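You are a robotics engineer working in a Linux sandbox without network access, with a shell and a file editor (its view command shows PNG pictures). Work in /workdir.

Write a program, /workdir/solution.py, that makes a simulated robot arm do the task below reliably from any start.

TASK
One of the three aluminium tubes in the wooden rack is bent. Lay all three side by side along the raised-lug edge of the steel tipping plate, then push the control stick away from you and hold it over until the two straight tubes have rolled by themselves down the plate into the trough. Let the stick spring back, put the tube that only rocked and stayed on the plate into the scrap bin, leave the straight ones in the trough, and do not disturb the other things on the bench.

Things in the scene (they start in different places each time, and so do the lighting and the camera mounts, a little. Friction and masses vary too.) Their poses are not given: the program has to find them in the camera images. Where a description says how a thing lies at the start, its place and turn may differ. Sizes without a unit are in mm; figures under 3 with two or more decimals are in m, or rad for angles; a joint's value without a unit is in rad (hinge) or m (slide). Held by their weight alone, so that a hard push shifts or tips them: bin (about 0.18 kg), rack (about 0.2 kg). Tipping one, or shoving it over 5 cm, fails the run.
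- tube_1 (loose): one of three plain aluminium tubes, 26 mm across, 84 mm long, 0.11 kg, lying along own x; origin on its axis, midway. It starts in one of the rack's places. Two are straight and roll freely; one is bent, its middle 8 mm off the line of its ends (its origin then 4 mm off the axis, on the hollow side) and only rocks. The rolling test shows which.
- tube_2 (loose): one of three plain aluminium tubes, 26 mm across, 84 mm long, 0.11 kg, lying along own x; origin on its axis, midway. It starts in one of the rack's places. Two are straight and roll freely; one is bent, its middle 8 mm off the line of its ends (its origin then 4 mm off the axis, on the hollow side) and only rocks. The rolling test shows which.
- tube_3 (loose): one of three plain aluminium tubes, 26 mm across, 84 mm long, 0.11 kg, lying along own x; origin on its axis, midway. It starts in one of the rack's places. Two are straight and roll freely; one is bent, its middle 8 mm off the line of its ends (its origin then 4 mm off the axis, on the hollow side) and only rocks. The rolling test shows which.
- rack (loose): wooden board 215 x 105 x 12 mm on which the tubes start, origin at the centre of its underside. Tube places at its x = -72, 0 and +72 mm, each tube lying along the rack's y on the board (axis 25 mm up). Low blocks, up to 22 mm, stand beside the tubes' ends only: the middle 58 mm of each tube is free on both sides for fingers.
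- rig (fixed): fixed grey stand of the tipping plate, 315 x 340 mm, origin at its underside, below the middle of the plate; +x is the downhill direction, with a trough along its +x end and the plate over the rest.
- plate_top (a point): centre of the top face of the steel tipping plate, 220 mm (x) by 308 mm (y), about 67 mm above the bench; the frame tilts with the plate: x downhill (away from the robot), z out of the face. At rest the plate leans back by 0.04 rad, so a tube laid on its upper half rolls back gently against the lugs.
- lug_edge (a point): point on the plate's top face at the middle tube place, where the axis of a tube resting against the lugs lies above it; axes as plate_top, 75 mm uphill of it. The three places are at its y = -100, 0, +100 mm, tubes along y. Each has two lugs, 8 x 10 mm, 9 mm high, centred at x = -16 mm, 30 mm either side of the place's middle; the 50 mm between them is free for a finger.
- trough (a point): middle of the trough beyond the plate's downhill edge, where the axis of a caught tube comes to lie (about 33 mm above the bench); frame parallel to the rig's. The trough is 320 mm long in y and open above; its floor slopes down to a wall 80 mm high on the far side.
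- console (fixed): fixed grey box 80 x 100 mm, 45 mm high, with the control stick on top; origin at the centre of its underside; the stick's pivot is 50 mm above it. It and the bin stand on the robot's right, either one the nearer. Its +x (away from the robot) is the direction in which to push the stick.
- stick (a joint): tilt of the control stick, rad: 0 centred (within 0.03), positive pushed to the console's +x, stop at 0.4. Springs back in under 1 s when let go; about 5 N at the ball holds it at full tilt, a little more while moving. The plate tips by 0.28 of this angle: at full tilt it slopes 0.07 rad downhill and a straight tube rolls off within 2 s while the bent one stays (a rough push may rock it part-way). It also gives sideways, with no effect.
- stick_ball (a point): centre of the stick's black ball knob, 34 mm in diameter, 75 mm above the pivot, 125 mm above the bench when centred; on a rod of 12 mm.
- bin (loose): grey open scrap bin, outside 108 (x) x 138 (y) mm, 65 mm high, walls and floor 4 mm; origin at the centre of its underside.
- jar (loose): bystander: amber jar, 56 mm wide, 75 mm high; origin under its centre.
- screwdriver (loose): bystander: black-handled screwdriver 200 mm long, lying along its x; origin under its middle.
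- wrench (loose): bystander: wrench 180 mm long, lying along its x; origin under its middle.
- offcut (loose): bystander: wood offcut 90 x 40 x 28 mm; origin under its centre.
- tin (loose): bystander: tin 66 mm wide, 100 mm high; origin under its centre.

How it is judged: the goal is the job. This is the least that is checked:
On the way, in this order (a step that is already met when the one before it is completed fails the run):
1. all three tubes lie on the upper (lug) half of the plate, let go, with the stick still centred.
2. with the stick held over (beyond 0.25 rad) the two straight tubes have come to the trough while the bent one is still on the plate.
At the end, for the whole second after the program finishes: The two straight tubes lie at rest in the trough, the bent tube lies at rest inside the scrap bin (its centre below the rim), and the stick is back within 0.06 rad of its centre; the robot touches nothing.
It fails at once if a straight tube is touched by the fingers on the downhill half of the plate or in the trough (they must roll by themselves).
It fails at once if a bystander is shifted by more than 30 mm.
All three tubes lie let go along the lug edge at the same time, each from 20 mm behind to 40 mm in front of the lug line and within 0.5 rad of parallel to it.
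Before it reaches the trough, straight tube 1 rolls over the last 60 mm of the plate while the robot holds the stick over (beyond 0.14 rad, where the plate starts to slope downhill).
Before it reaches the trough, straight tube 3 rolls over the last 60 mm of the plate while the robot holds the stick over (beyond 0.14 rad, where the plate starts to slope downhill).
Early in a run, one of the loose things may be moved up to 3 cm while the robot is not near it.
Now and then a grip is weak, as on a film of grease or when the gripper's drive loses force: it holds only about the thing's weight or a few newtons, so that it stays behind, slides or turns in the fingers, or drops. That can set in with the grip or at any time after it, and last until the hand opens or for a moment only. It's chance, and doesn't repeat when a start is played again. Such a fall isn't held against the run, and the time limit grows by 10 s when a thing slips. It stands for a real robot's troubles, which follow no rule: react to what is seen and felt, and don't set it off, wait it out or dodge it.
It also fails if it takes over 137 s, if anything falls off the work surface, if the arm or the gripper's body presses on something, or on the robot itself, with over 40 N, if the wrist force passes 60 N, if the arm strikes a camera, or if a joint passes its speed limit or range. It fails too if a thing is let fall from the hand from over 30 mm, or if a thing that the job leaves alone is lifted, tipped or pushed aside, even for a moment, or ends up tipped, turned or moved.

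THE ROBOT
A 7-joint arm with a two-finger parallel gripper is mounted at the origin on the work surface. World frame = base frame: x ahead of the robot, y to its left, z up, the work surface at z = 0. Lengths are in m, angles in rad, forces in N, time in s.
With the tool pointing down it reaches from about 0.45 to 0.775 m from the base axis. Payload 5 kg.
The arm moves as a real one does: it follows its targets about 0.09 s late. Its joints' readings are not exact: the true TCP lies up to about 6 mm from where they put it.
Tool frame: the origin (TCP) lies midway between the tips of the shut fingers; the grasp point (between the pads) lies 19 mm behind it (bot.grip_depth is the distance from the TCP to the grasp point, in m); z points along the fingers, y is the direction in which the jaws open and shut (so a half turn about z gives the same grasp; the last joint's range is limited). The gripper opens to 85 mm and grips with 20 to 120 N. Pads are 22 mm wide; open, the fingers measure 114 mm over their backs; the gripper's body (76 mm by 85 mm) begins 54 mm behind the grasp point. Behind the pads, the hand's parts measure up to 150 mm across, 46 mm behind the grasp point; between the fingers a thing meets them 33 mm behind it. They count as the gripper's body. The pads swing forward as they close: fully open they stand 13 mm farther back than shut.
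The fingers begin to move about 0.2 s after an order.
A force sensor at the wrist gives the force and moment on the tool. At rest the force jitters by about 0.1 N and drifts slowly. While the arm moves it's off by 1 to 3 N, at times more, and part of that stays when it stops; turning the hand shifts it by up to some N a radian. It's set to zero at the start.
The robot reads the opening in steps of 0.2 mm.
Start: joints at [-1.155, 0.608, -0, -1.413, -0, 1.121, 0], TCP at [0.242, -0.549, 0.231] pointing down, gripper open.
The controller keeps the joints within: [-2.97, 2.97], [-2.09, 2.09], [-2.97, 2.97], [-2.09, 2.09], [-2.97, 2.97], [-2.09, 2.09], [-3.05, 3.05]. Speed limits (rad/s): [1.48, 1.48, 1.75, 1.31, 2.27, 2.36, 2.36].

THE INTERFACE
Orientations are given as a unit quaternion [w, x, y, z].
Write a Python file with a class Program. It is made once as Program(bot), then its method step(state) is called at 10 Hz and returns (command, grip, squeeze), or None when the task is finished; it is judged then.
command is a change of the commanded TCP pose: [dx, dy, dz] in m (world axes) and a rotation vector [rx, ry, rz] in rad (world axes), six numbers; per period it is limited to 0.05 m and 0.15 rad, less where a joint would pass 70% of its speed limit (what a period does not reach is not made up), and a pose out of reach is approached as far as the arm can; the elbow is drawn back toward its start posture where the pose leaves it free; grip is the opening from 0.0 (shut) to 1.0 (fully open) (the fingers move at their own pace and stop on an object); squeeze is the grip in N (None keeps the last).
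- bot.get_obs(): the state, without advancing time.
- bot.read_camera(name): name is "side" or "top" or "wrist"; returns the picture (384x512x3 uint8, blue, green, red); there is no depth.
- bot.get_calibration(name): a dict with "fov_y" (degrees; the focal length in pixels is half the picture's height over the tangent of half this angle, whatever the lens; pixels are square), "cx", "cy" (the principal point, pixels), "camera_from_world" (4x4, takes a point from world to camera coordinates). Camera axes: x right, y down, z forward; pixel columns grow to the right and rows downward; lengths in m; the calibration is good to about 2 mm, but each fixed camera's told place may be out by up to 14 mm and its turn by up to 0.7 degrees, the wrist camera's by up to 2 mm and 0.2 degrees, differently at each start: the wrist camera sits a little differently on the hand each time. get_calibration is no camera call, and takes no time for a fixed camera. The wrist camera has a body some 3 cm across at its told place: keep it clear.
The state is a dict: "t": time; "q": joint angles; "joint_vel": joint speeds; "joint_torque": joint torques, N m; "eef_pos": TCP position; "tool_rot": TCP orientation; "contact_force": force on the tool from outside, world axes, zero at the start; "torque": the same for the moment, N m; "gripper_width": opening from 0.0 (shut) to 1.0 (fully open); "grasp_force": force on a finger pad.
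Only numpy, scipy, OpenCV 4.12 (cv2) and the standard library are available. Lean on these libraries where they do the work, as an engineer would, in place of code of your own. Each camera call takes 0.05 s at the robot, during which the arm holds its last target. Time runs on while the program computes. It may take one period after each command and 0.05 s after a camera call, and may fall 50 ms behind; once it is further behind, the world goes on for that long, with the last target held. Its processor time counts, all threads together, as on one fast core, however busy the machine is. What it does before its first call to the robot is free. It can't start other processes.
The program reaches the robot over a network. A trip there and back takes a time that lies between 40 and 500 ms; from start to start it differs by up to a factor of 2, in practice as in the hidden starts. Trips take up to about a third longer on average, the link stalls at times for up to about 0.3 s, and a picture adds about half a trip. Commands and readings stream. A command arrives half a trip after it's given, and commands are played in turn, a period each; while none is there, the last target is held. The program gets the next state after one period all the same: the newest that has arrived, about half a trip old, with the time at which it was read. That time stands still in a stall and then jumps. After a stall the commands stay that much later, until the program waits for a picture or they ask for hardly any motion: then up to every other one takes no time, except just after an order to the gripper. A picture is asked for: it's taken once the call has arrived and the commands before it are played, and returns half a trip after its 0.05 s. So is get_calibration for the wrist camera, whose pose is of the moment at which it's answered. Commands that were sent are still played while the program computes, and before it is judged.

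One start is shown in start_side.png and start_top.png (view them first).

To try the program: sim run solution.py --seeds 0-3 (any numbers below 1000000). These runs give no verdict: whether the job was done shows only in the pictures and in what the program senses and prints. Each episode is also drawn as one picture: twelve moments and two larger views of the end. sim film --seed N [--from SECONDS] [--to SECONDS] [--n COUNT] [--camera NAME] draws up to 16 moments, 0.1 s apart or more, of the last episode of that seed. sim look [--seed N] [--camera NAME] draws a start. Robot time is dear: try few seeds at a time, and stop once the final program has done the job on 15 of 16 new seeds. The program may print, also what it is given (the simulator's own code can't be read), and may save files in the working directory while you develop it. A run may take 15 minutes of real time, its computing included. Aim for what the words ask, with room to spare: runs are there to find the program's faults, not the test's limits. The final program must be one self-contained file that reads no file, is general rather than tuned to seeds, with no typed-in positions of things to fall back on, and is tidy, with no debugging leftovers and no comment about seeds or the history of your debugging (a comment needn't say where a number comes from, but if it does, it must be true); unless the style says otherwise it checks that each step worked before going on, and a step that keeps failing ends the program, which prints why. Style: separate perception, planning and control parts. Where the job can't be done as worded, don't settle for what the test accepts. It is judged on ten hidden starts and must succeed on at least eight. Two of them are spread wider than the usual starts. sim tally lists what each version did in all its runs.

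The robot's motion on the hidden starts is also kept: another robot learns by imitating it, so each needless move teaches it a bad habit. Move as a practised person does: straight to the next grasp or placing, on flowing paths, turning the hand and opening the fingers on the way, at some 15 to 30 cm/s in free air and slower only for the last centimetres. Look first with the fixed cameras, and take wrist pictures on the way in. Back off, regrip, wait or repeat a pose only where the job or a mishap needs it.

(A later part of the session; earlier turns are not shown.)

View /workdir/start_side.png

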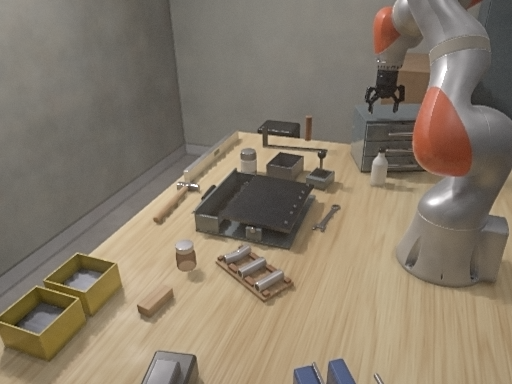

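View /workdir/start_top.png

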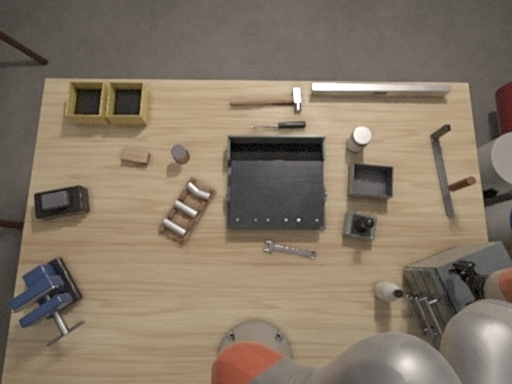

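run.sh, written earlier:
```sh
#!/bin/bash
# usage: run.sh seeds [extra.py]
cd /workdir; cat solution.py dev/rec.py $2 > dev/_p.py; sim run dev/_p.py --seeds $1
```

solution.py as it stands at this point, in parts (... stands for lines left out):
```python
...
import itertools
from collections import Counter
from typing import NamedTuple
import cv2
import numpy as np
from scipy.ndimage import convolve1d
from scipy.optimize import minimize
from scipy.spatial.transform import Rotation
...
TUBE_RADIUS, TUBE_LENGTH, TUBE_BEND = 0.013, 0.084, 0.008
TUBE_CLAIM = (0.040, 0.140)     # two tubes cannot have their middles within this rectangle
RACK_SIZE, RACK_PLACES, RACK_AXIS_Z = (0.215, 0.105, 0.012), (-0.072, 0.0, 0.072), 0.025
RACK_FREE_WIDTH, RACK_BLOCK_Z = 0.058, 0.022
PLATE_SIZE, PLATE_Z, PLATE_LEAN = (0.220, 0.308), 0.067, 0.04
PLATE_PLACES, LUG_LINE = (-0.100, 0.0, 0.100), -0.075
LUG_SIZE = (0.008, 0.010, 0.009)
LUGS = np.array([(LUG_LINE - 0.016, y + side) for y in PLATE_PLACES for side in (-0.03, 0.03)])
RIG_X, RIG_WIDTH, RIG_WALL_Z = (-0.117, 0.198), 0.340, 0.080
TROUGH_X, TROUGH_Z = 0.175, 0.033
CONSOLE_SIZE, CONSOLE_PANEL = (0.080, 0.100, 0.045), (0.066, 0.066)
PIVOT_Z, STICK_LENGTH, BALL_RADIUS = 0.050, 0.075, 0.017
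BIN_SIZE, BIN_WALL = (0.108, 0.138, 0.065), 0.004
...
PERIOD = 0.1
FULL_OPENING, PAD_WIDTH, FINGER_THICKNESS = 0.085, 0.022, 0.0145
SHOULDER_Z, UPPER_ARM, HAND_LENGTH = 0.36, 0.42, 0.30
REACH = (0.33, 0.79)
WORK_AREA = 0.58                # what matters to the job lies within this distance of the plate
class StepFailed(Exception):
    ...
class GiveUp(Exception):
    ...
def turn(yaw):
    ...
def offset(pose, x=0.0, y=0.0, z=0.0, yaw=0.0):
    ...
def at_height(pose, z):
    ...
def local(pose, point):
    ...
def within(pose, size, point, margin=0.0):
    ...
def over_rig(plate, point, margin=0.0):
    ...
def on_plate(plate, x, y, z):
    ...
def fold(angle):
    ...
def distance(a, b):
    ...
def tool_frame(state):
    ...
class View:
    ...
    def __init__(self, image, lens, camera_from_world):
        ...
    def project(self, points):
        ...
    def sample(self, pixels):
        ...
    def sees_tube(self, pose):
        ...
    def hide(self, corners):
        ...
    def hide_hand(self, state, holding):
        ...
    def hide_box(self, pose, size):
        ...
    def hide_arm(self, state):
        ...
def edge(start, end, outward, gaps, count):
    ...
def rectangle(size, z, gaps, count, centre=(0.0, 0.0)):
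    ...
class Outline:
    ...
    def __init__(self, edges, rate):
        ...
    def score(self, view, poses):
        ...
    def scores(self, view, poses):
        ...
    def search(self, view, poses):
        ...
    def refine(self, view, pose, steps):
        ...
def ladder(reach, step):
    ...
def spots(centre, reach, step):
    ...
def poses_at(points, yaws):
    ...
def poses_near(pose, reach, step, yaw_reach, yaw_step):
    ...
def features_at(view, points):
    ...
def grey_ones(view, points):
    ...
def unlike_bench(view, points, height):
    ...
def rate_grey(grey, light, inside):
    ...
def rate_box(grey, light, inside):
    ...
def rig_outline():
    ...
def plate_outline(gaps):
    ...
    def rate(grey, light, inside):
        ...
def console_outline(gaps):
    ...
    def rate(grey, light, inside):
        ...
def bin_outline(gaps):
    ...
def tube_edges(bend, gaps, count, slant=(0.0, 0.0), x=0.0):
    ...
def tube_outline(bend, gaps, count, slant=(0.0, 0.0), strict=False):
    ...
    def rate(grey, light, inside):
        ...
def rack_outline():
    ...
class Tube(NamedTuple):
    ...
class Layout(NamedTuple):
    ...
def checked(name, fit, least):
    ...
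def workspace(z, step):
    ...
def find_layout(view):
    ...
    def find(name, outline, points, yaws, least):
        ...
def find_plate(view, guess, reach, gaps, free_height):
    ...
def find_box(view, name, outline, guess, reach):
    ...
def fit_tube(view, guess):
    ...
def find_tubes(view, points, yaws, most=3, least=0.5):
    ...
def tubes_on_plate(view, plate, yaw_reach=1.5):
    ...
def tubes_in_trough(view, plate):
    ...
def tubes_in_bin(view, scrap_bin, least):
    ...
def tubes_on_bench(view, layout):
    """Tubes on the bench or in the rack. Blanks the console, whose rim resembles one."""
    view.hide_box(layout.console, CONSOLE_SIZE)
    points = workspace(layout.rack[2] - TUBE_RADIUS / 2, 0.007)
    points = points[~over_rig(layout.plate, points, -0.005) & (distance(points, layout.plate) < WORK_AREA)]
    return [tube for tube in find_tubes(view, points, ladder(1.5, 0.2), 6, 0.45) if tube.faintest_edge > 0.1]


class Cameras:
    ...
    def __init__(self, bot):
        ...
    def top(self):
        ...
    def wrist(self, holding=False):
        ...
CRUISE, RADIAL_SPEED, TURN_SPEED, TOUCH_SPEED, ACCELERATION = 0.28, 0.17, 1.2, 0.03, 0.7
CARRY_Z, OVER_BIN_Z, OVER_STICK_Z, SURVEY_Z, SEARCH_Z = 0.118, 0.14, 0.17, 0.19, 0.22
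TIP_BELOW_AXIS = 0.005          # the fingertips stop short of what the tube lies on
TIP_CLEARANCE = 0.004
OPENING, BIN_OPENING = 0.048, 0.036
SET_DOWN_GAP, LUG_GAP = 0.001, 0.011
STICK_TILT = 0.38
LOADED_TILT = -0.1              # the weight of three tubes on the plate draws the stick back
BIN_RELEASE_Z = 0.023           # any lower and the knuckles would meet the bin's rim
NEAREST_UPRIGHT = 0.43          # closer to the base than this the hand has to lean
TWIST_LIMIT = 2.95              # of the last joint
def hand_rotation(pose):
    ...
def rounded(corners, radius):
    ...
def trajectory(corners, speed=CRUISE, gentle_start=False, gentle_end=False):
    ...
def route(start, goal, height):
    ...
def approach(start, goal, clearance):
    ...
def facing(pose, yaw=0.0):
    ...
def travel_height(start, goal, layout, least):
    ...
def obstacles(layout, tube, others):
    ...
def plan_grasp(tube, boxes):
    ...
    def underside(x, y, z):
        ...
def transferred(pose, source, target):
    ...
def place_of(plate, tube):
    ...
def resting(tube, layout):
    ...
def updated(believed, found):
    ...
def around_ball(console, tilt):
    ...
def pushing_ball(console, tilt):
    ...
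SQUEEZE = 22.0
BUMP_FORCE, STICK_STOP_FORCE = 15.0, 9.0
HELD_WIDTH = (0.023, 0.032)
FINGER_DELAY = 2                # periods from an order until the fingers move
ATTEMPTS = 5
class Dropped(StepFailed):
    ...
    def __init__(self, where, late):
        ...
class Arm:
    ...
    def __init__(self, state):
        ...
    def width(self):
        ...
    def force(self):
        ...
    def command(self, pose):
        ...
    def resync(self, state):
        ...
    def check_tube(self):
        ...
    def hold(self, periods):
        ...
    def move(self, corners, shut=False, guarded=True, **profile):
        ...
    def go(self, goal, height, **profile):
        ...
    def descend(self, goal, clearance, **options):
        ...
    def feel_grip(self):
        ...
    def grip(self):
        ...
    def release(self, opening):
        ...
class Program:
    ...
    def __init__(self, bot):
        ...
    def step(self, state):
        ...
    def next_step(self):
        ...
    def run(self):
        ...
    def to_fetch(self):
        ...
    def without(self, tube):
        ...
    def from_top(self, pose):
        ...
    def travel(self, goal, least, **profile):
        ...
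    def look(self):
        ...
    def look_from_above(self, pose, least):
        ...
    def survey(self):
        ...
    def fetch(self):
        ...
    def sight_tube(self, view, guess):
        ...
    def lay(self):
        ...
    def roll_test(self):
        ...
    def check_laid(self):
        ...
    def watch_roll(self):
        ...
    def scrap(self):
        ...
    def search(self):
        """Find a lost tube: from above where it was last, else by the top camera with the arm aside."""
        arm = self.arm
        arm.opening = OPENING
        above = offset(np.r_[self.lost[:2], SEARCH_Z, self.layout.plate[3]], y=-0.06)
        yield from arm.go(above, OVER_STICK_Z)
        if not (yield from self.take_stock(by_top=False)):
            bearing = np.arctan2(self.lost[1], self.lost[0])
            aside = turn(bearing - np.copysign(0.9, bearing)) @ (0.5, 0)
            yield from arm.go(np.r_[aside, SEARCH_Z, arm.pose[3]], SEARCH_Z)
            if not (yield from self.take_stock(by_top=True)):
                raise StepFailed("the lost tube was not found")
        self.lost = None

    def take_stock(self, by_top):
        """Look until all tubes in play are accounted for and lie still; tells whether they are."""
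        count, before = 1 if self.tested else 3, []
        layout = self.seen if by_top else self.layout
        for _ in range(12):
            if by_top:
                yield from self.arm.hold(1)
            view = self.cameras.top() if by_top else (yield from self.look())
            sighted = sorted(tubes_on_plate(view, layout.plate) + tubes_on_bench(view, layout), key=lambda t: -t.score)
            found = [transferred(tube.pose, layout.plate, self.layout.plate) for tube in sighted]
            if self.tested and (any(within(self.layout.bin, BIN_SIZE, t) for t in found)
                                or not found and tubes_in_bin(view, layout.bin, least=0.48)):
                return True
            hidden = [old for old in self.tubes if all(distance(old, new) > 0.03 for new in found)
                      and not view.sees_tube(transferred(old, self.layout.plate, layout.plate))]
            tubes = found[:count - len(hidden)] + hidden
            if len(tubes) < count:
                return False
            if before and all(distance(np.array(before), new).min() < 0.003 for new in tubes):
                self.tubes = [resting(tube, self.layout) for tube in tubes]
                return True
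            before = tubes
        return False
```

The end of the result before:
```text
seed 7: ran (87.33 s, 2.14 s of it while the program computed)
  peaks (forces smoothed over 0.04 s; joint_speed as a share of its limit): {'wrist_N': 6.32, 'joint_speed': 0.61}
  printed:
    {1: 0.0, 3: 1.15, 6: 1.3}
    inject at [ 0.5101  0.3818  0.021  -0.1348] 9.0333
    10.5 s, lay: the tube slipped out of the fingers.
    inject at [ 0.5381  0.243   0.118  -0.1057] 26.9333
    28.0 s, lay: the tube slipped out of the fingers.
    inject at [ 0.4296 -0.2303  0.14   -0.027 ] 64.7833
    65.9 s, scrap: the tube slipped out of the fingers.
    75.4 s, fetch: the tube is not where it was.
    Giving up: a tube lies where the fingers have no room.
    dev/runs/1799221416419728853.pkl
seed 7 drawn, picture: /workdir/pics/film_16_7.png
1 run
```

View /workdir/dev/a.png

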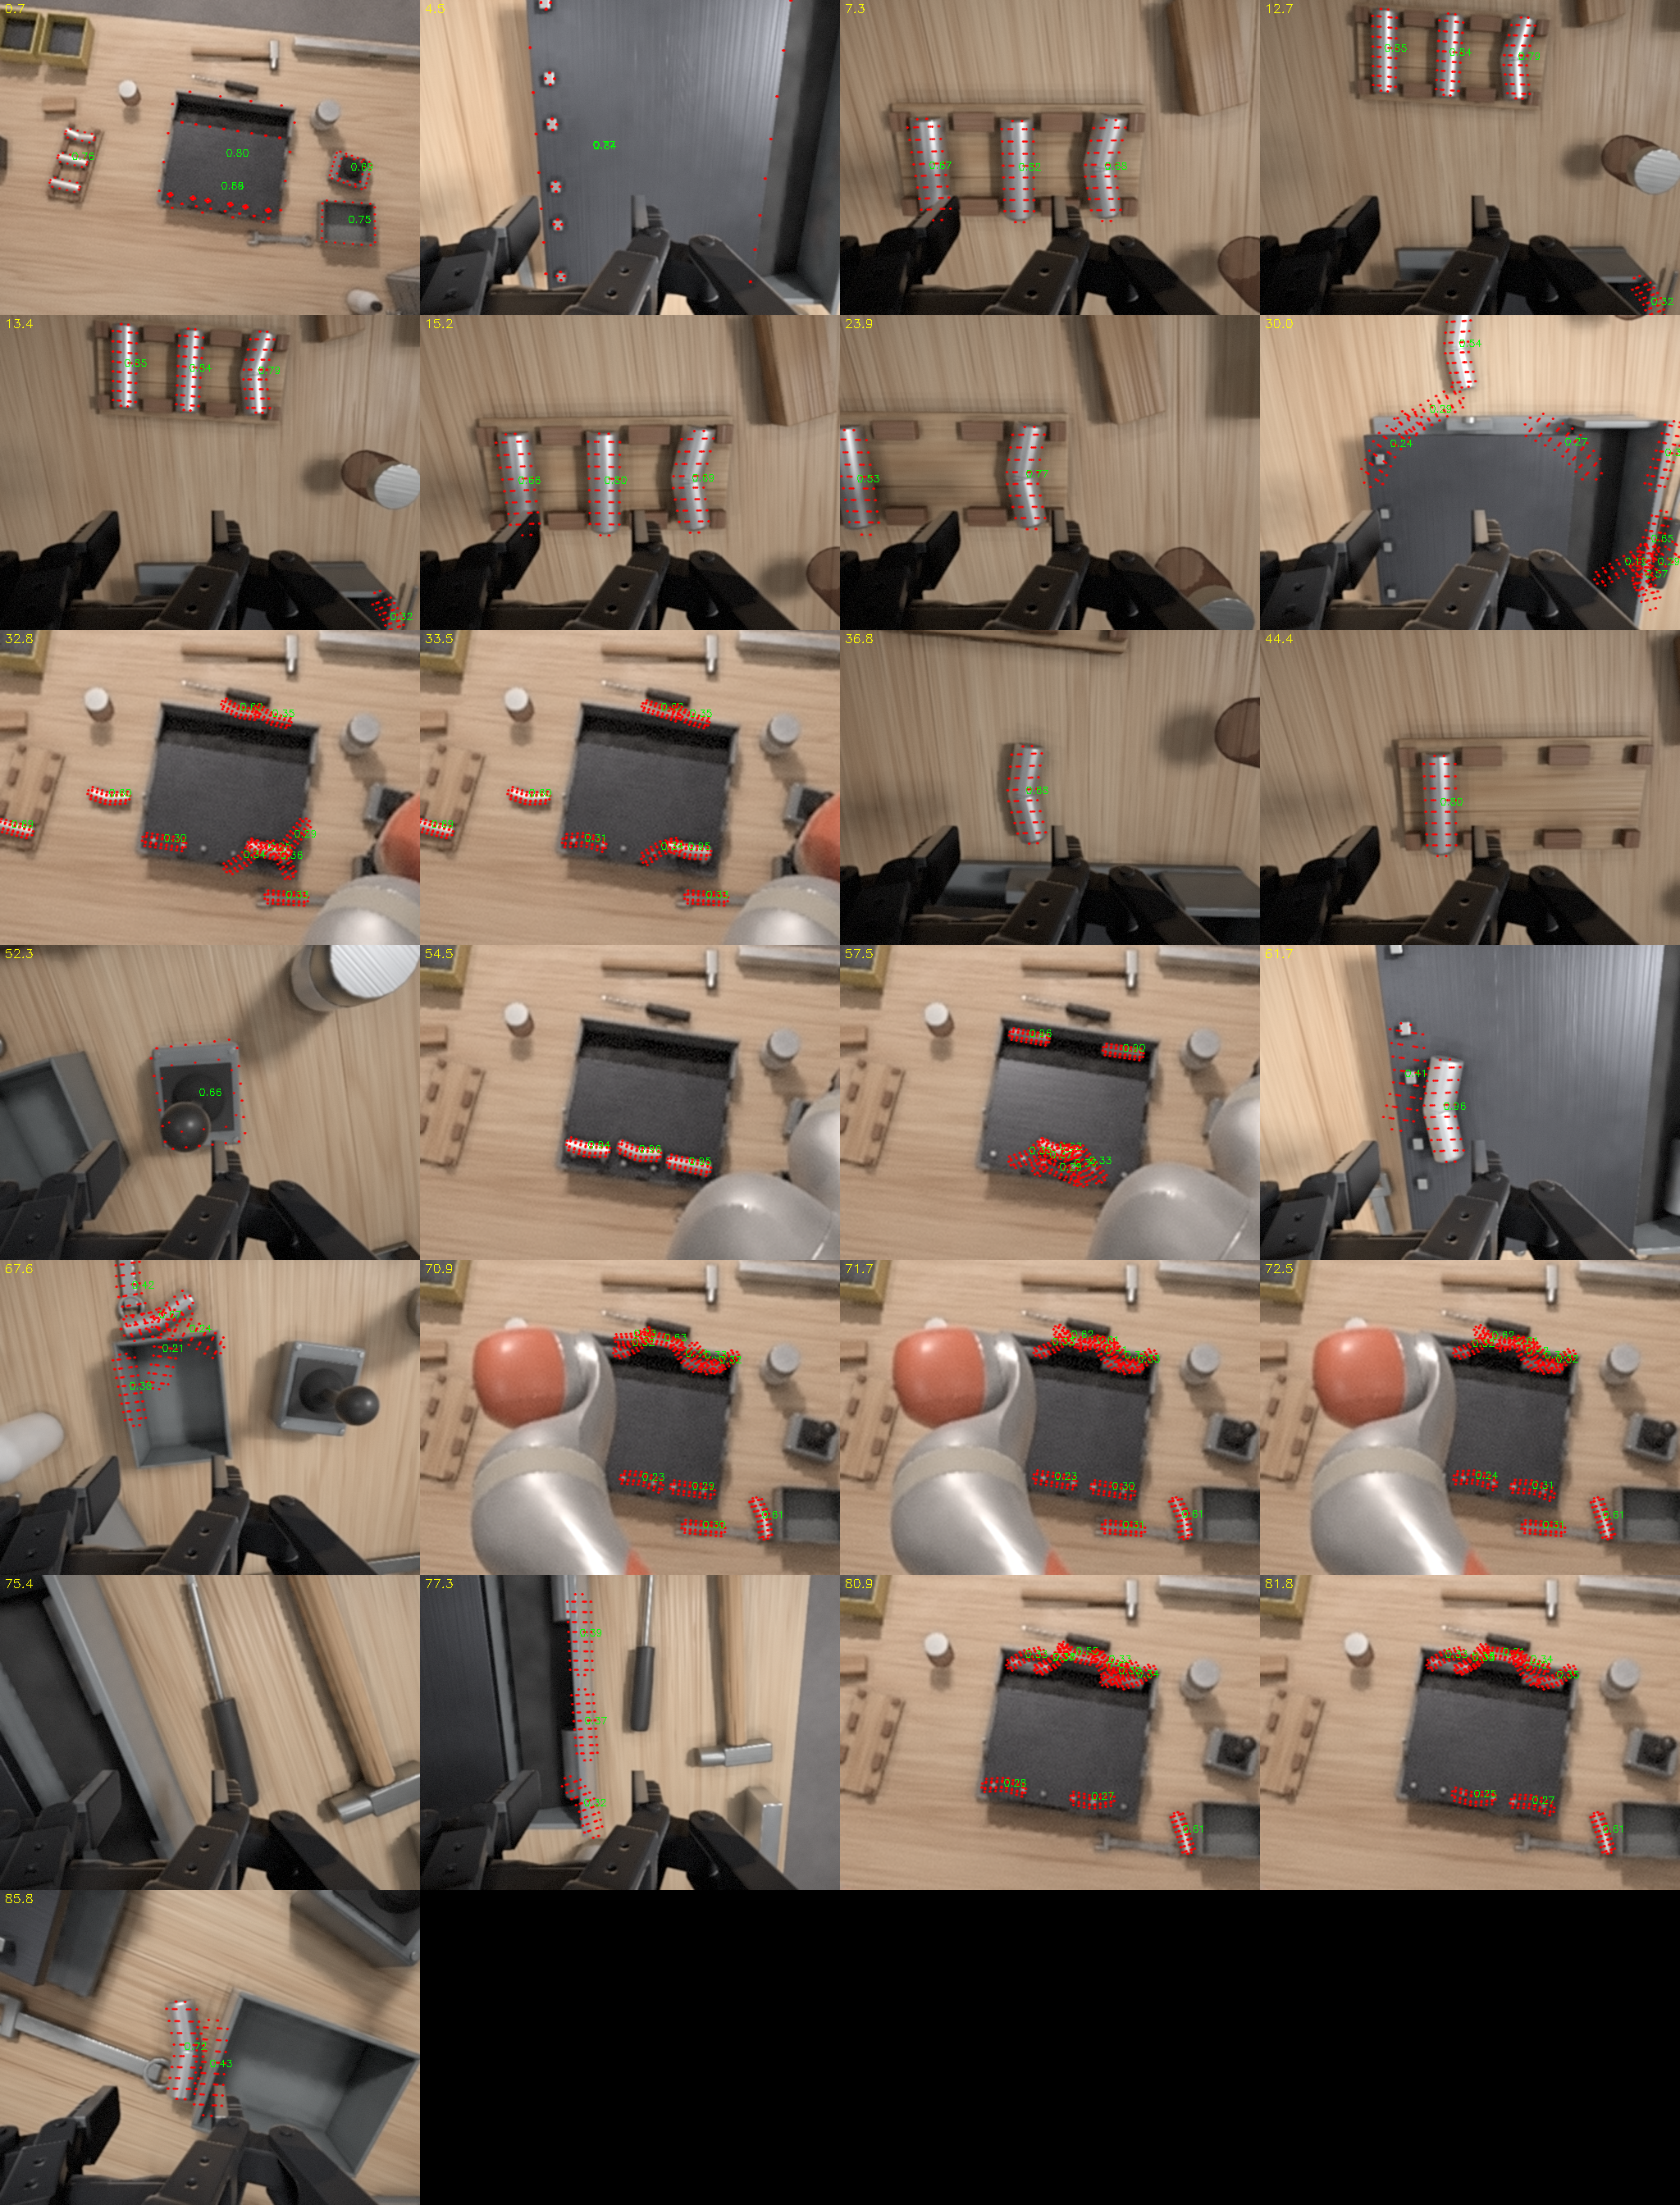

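```bash
cd /workdir; python3 - <<'E'
s=open('solution.py').read()
def rep(a,b):
    global s
    assert s.count(a)==1,(s.count(a),a)
    s=s.replace(a,b)
rep('''Blanks the console, whose rim resembles one."""
''','''Blanks the console and the trough's wall, whose rims resemble one."""
    view.hide_box(offset(layout.plate, x=RIG_X[1], z=-PLATE_Z), (0.04, RIG_WIDTH, RIG_WALL_Z))
''')
rep("self.layout.plate[3]], y=-0.06)","self.layout.plate[3]], y=-0.03)")
rep("faintest_edge > 0.1]","faintest_edge > 0.05]")
rep("            sighted = sorted(tubes_on_plate(view, layout.plate) + tubes_on_bench(view, layout), key=lambda t: -t.score)\n","            sighted = tubes_on_plate(view, layout.plate) + tubes_on_bench(view, layout)\n            sighted.sort(key=lambda tube: -tube.score - tube.faintest_edge)\n")
open('solution.py','w').write(s)
E
dev/run.sh 8 dev/drop1.py;dev/run.sh 9 dev/drop2.py; dev/run.sh 10 dev/drop3.py
```

```text
seed 8: ran (16.74 s, 0.31 s of it while the program computed)
  peaks (forces smoothed over 0.04 s; joint_speed as a share of its limit): {'wrist_N': 4.46, 'joint_speed': 0.5}
  printed:
    {1: 0.85, 3: 0.45, 5: 0.8}
    inject at [ 0.4822  0.1992  0.1108 -0.3714] 9.1833
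    10.2 s, lay: the tube slipped out of the fingers.
    Giving up: a tube lies where the fingers have no room.
    dev/runs/1799221455207687546.pkl
seed 8 drawn, picture: /workdir/pics/film_17_8.png
1 run
seed 9: ran (65.64 s, 1.69 s of it while the program computed)
  peaks (forces smoothed over 0.04 s; joint_speed as a share of its limit): {'wrist_N': 5.74, 'joint_speed': 0.66}
  printed:
    {2: 1.5, 4: 1.7, 5: 1.7}
    inject at [0.4368 0.1866 0.118  0.159 ] 19.0583
    20.2 s, lay: the tube slipped out of the fingers.
    28.7 s, fetch: the tube is not where it was.
    37.6 s, fetch: the tube is not where it was.
    46.5 s, fetch: the tube is not where it was.
    55.3 s, fetch: the tube is not where it was.
    64.1 s, fetch: the tube is not where it was.
    Giving up: the step 'fetch' keeps failing.
    dev/runs/1799221512052652805.pkl
seed 9 drawn, picture: /workdir/pics/film_18_9.png
1 run
seed 10: ran (80.33 s, 0.65 s of it while the program computed)
  peaks (forces smoothed over 0.04 s; joint_speed as a share of its limit): {'wrist_N': 13.26, 'joint_speed': 0.49}
  printed:
    {1: 1.0, 3: 0.65, 6: 0.0}
    inject at [0.4787 0.308  0.118  0.0141] 10.2083
    11.4 s, lay: the tube slipped out of the fingers.
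    inject at [0.417  0.39   0.0835 0.0308] 31.1333
    32.4 s, lay: the tube slipped out of the fingers.
    inject at [ 0.4693  0.1792  0.0732 -0.1597] 63.8917
    65.5 s, scrap: the tube slipped out of the fingers.
    Done: two tubes rolled into the trough and the bent one is in the bin.
    dev/runs/1799221583252349991.pkl
seed 10 drawn, picture: /workdir/pics/film_19_10.png
1 run
```

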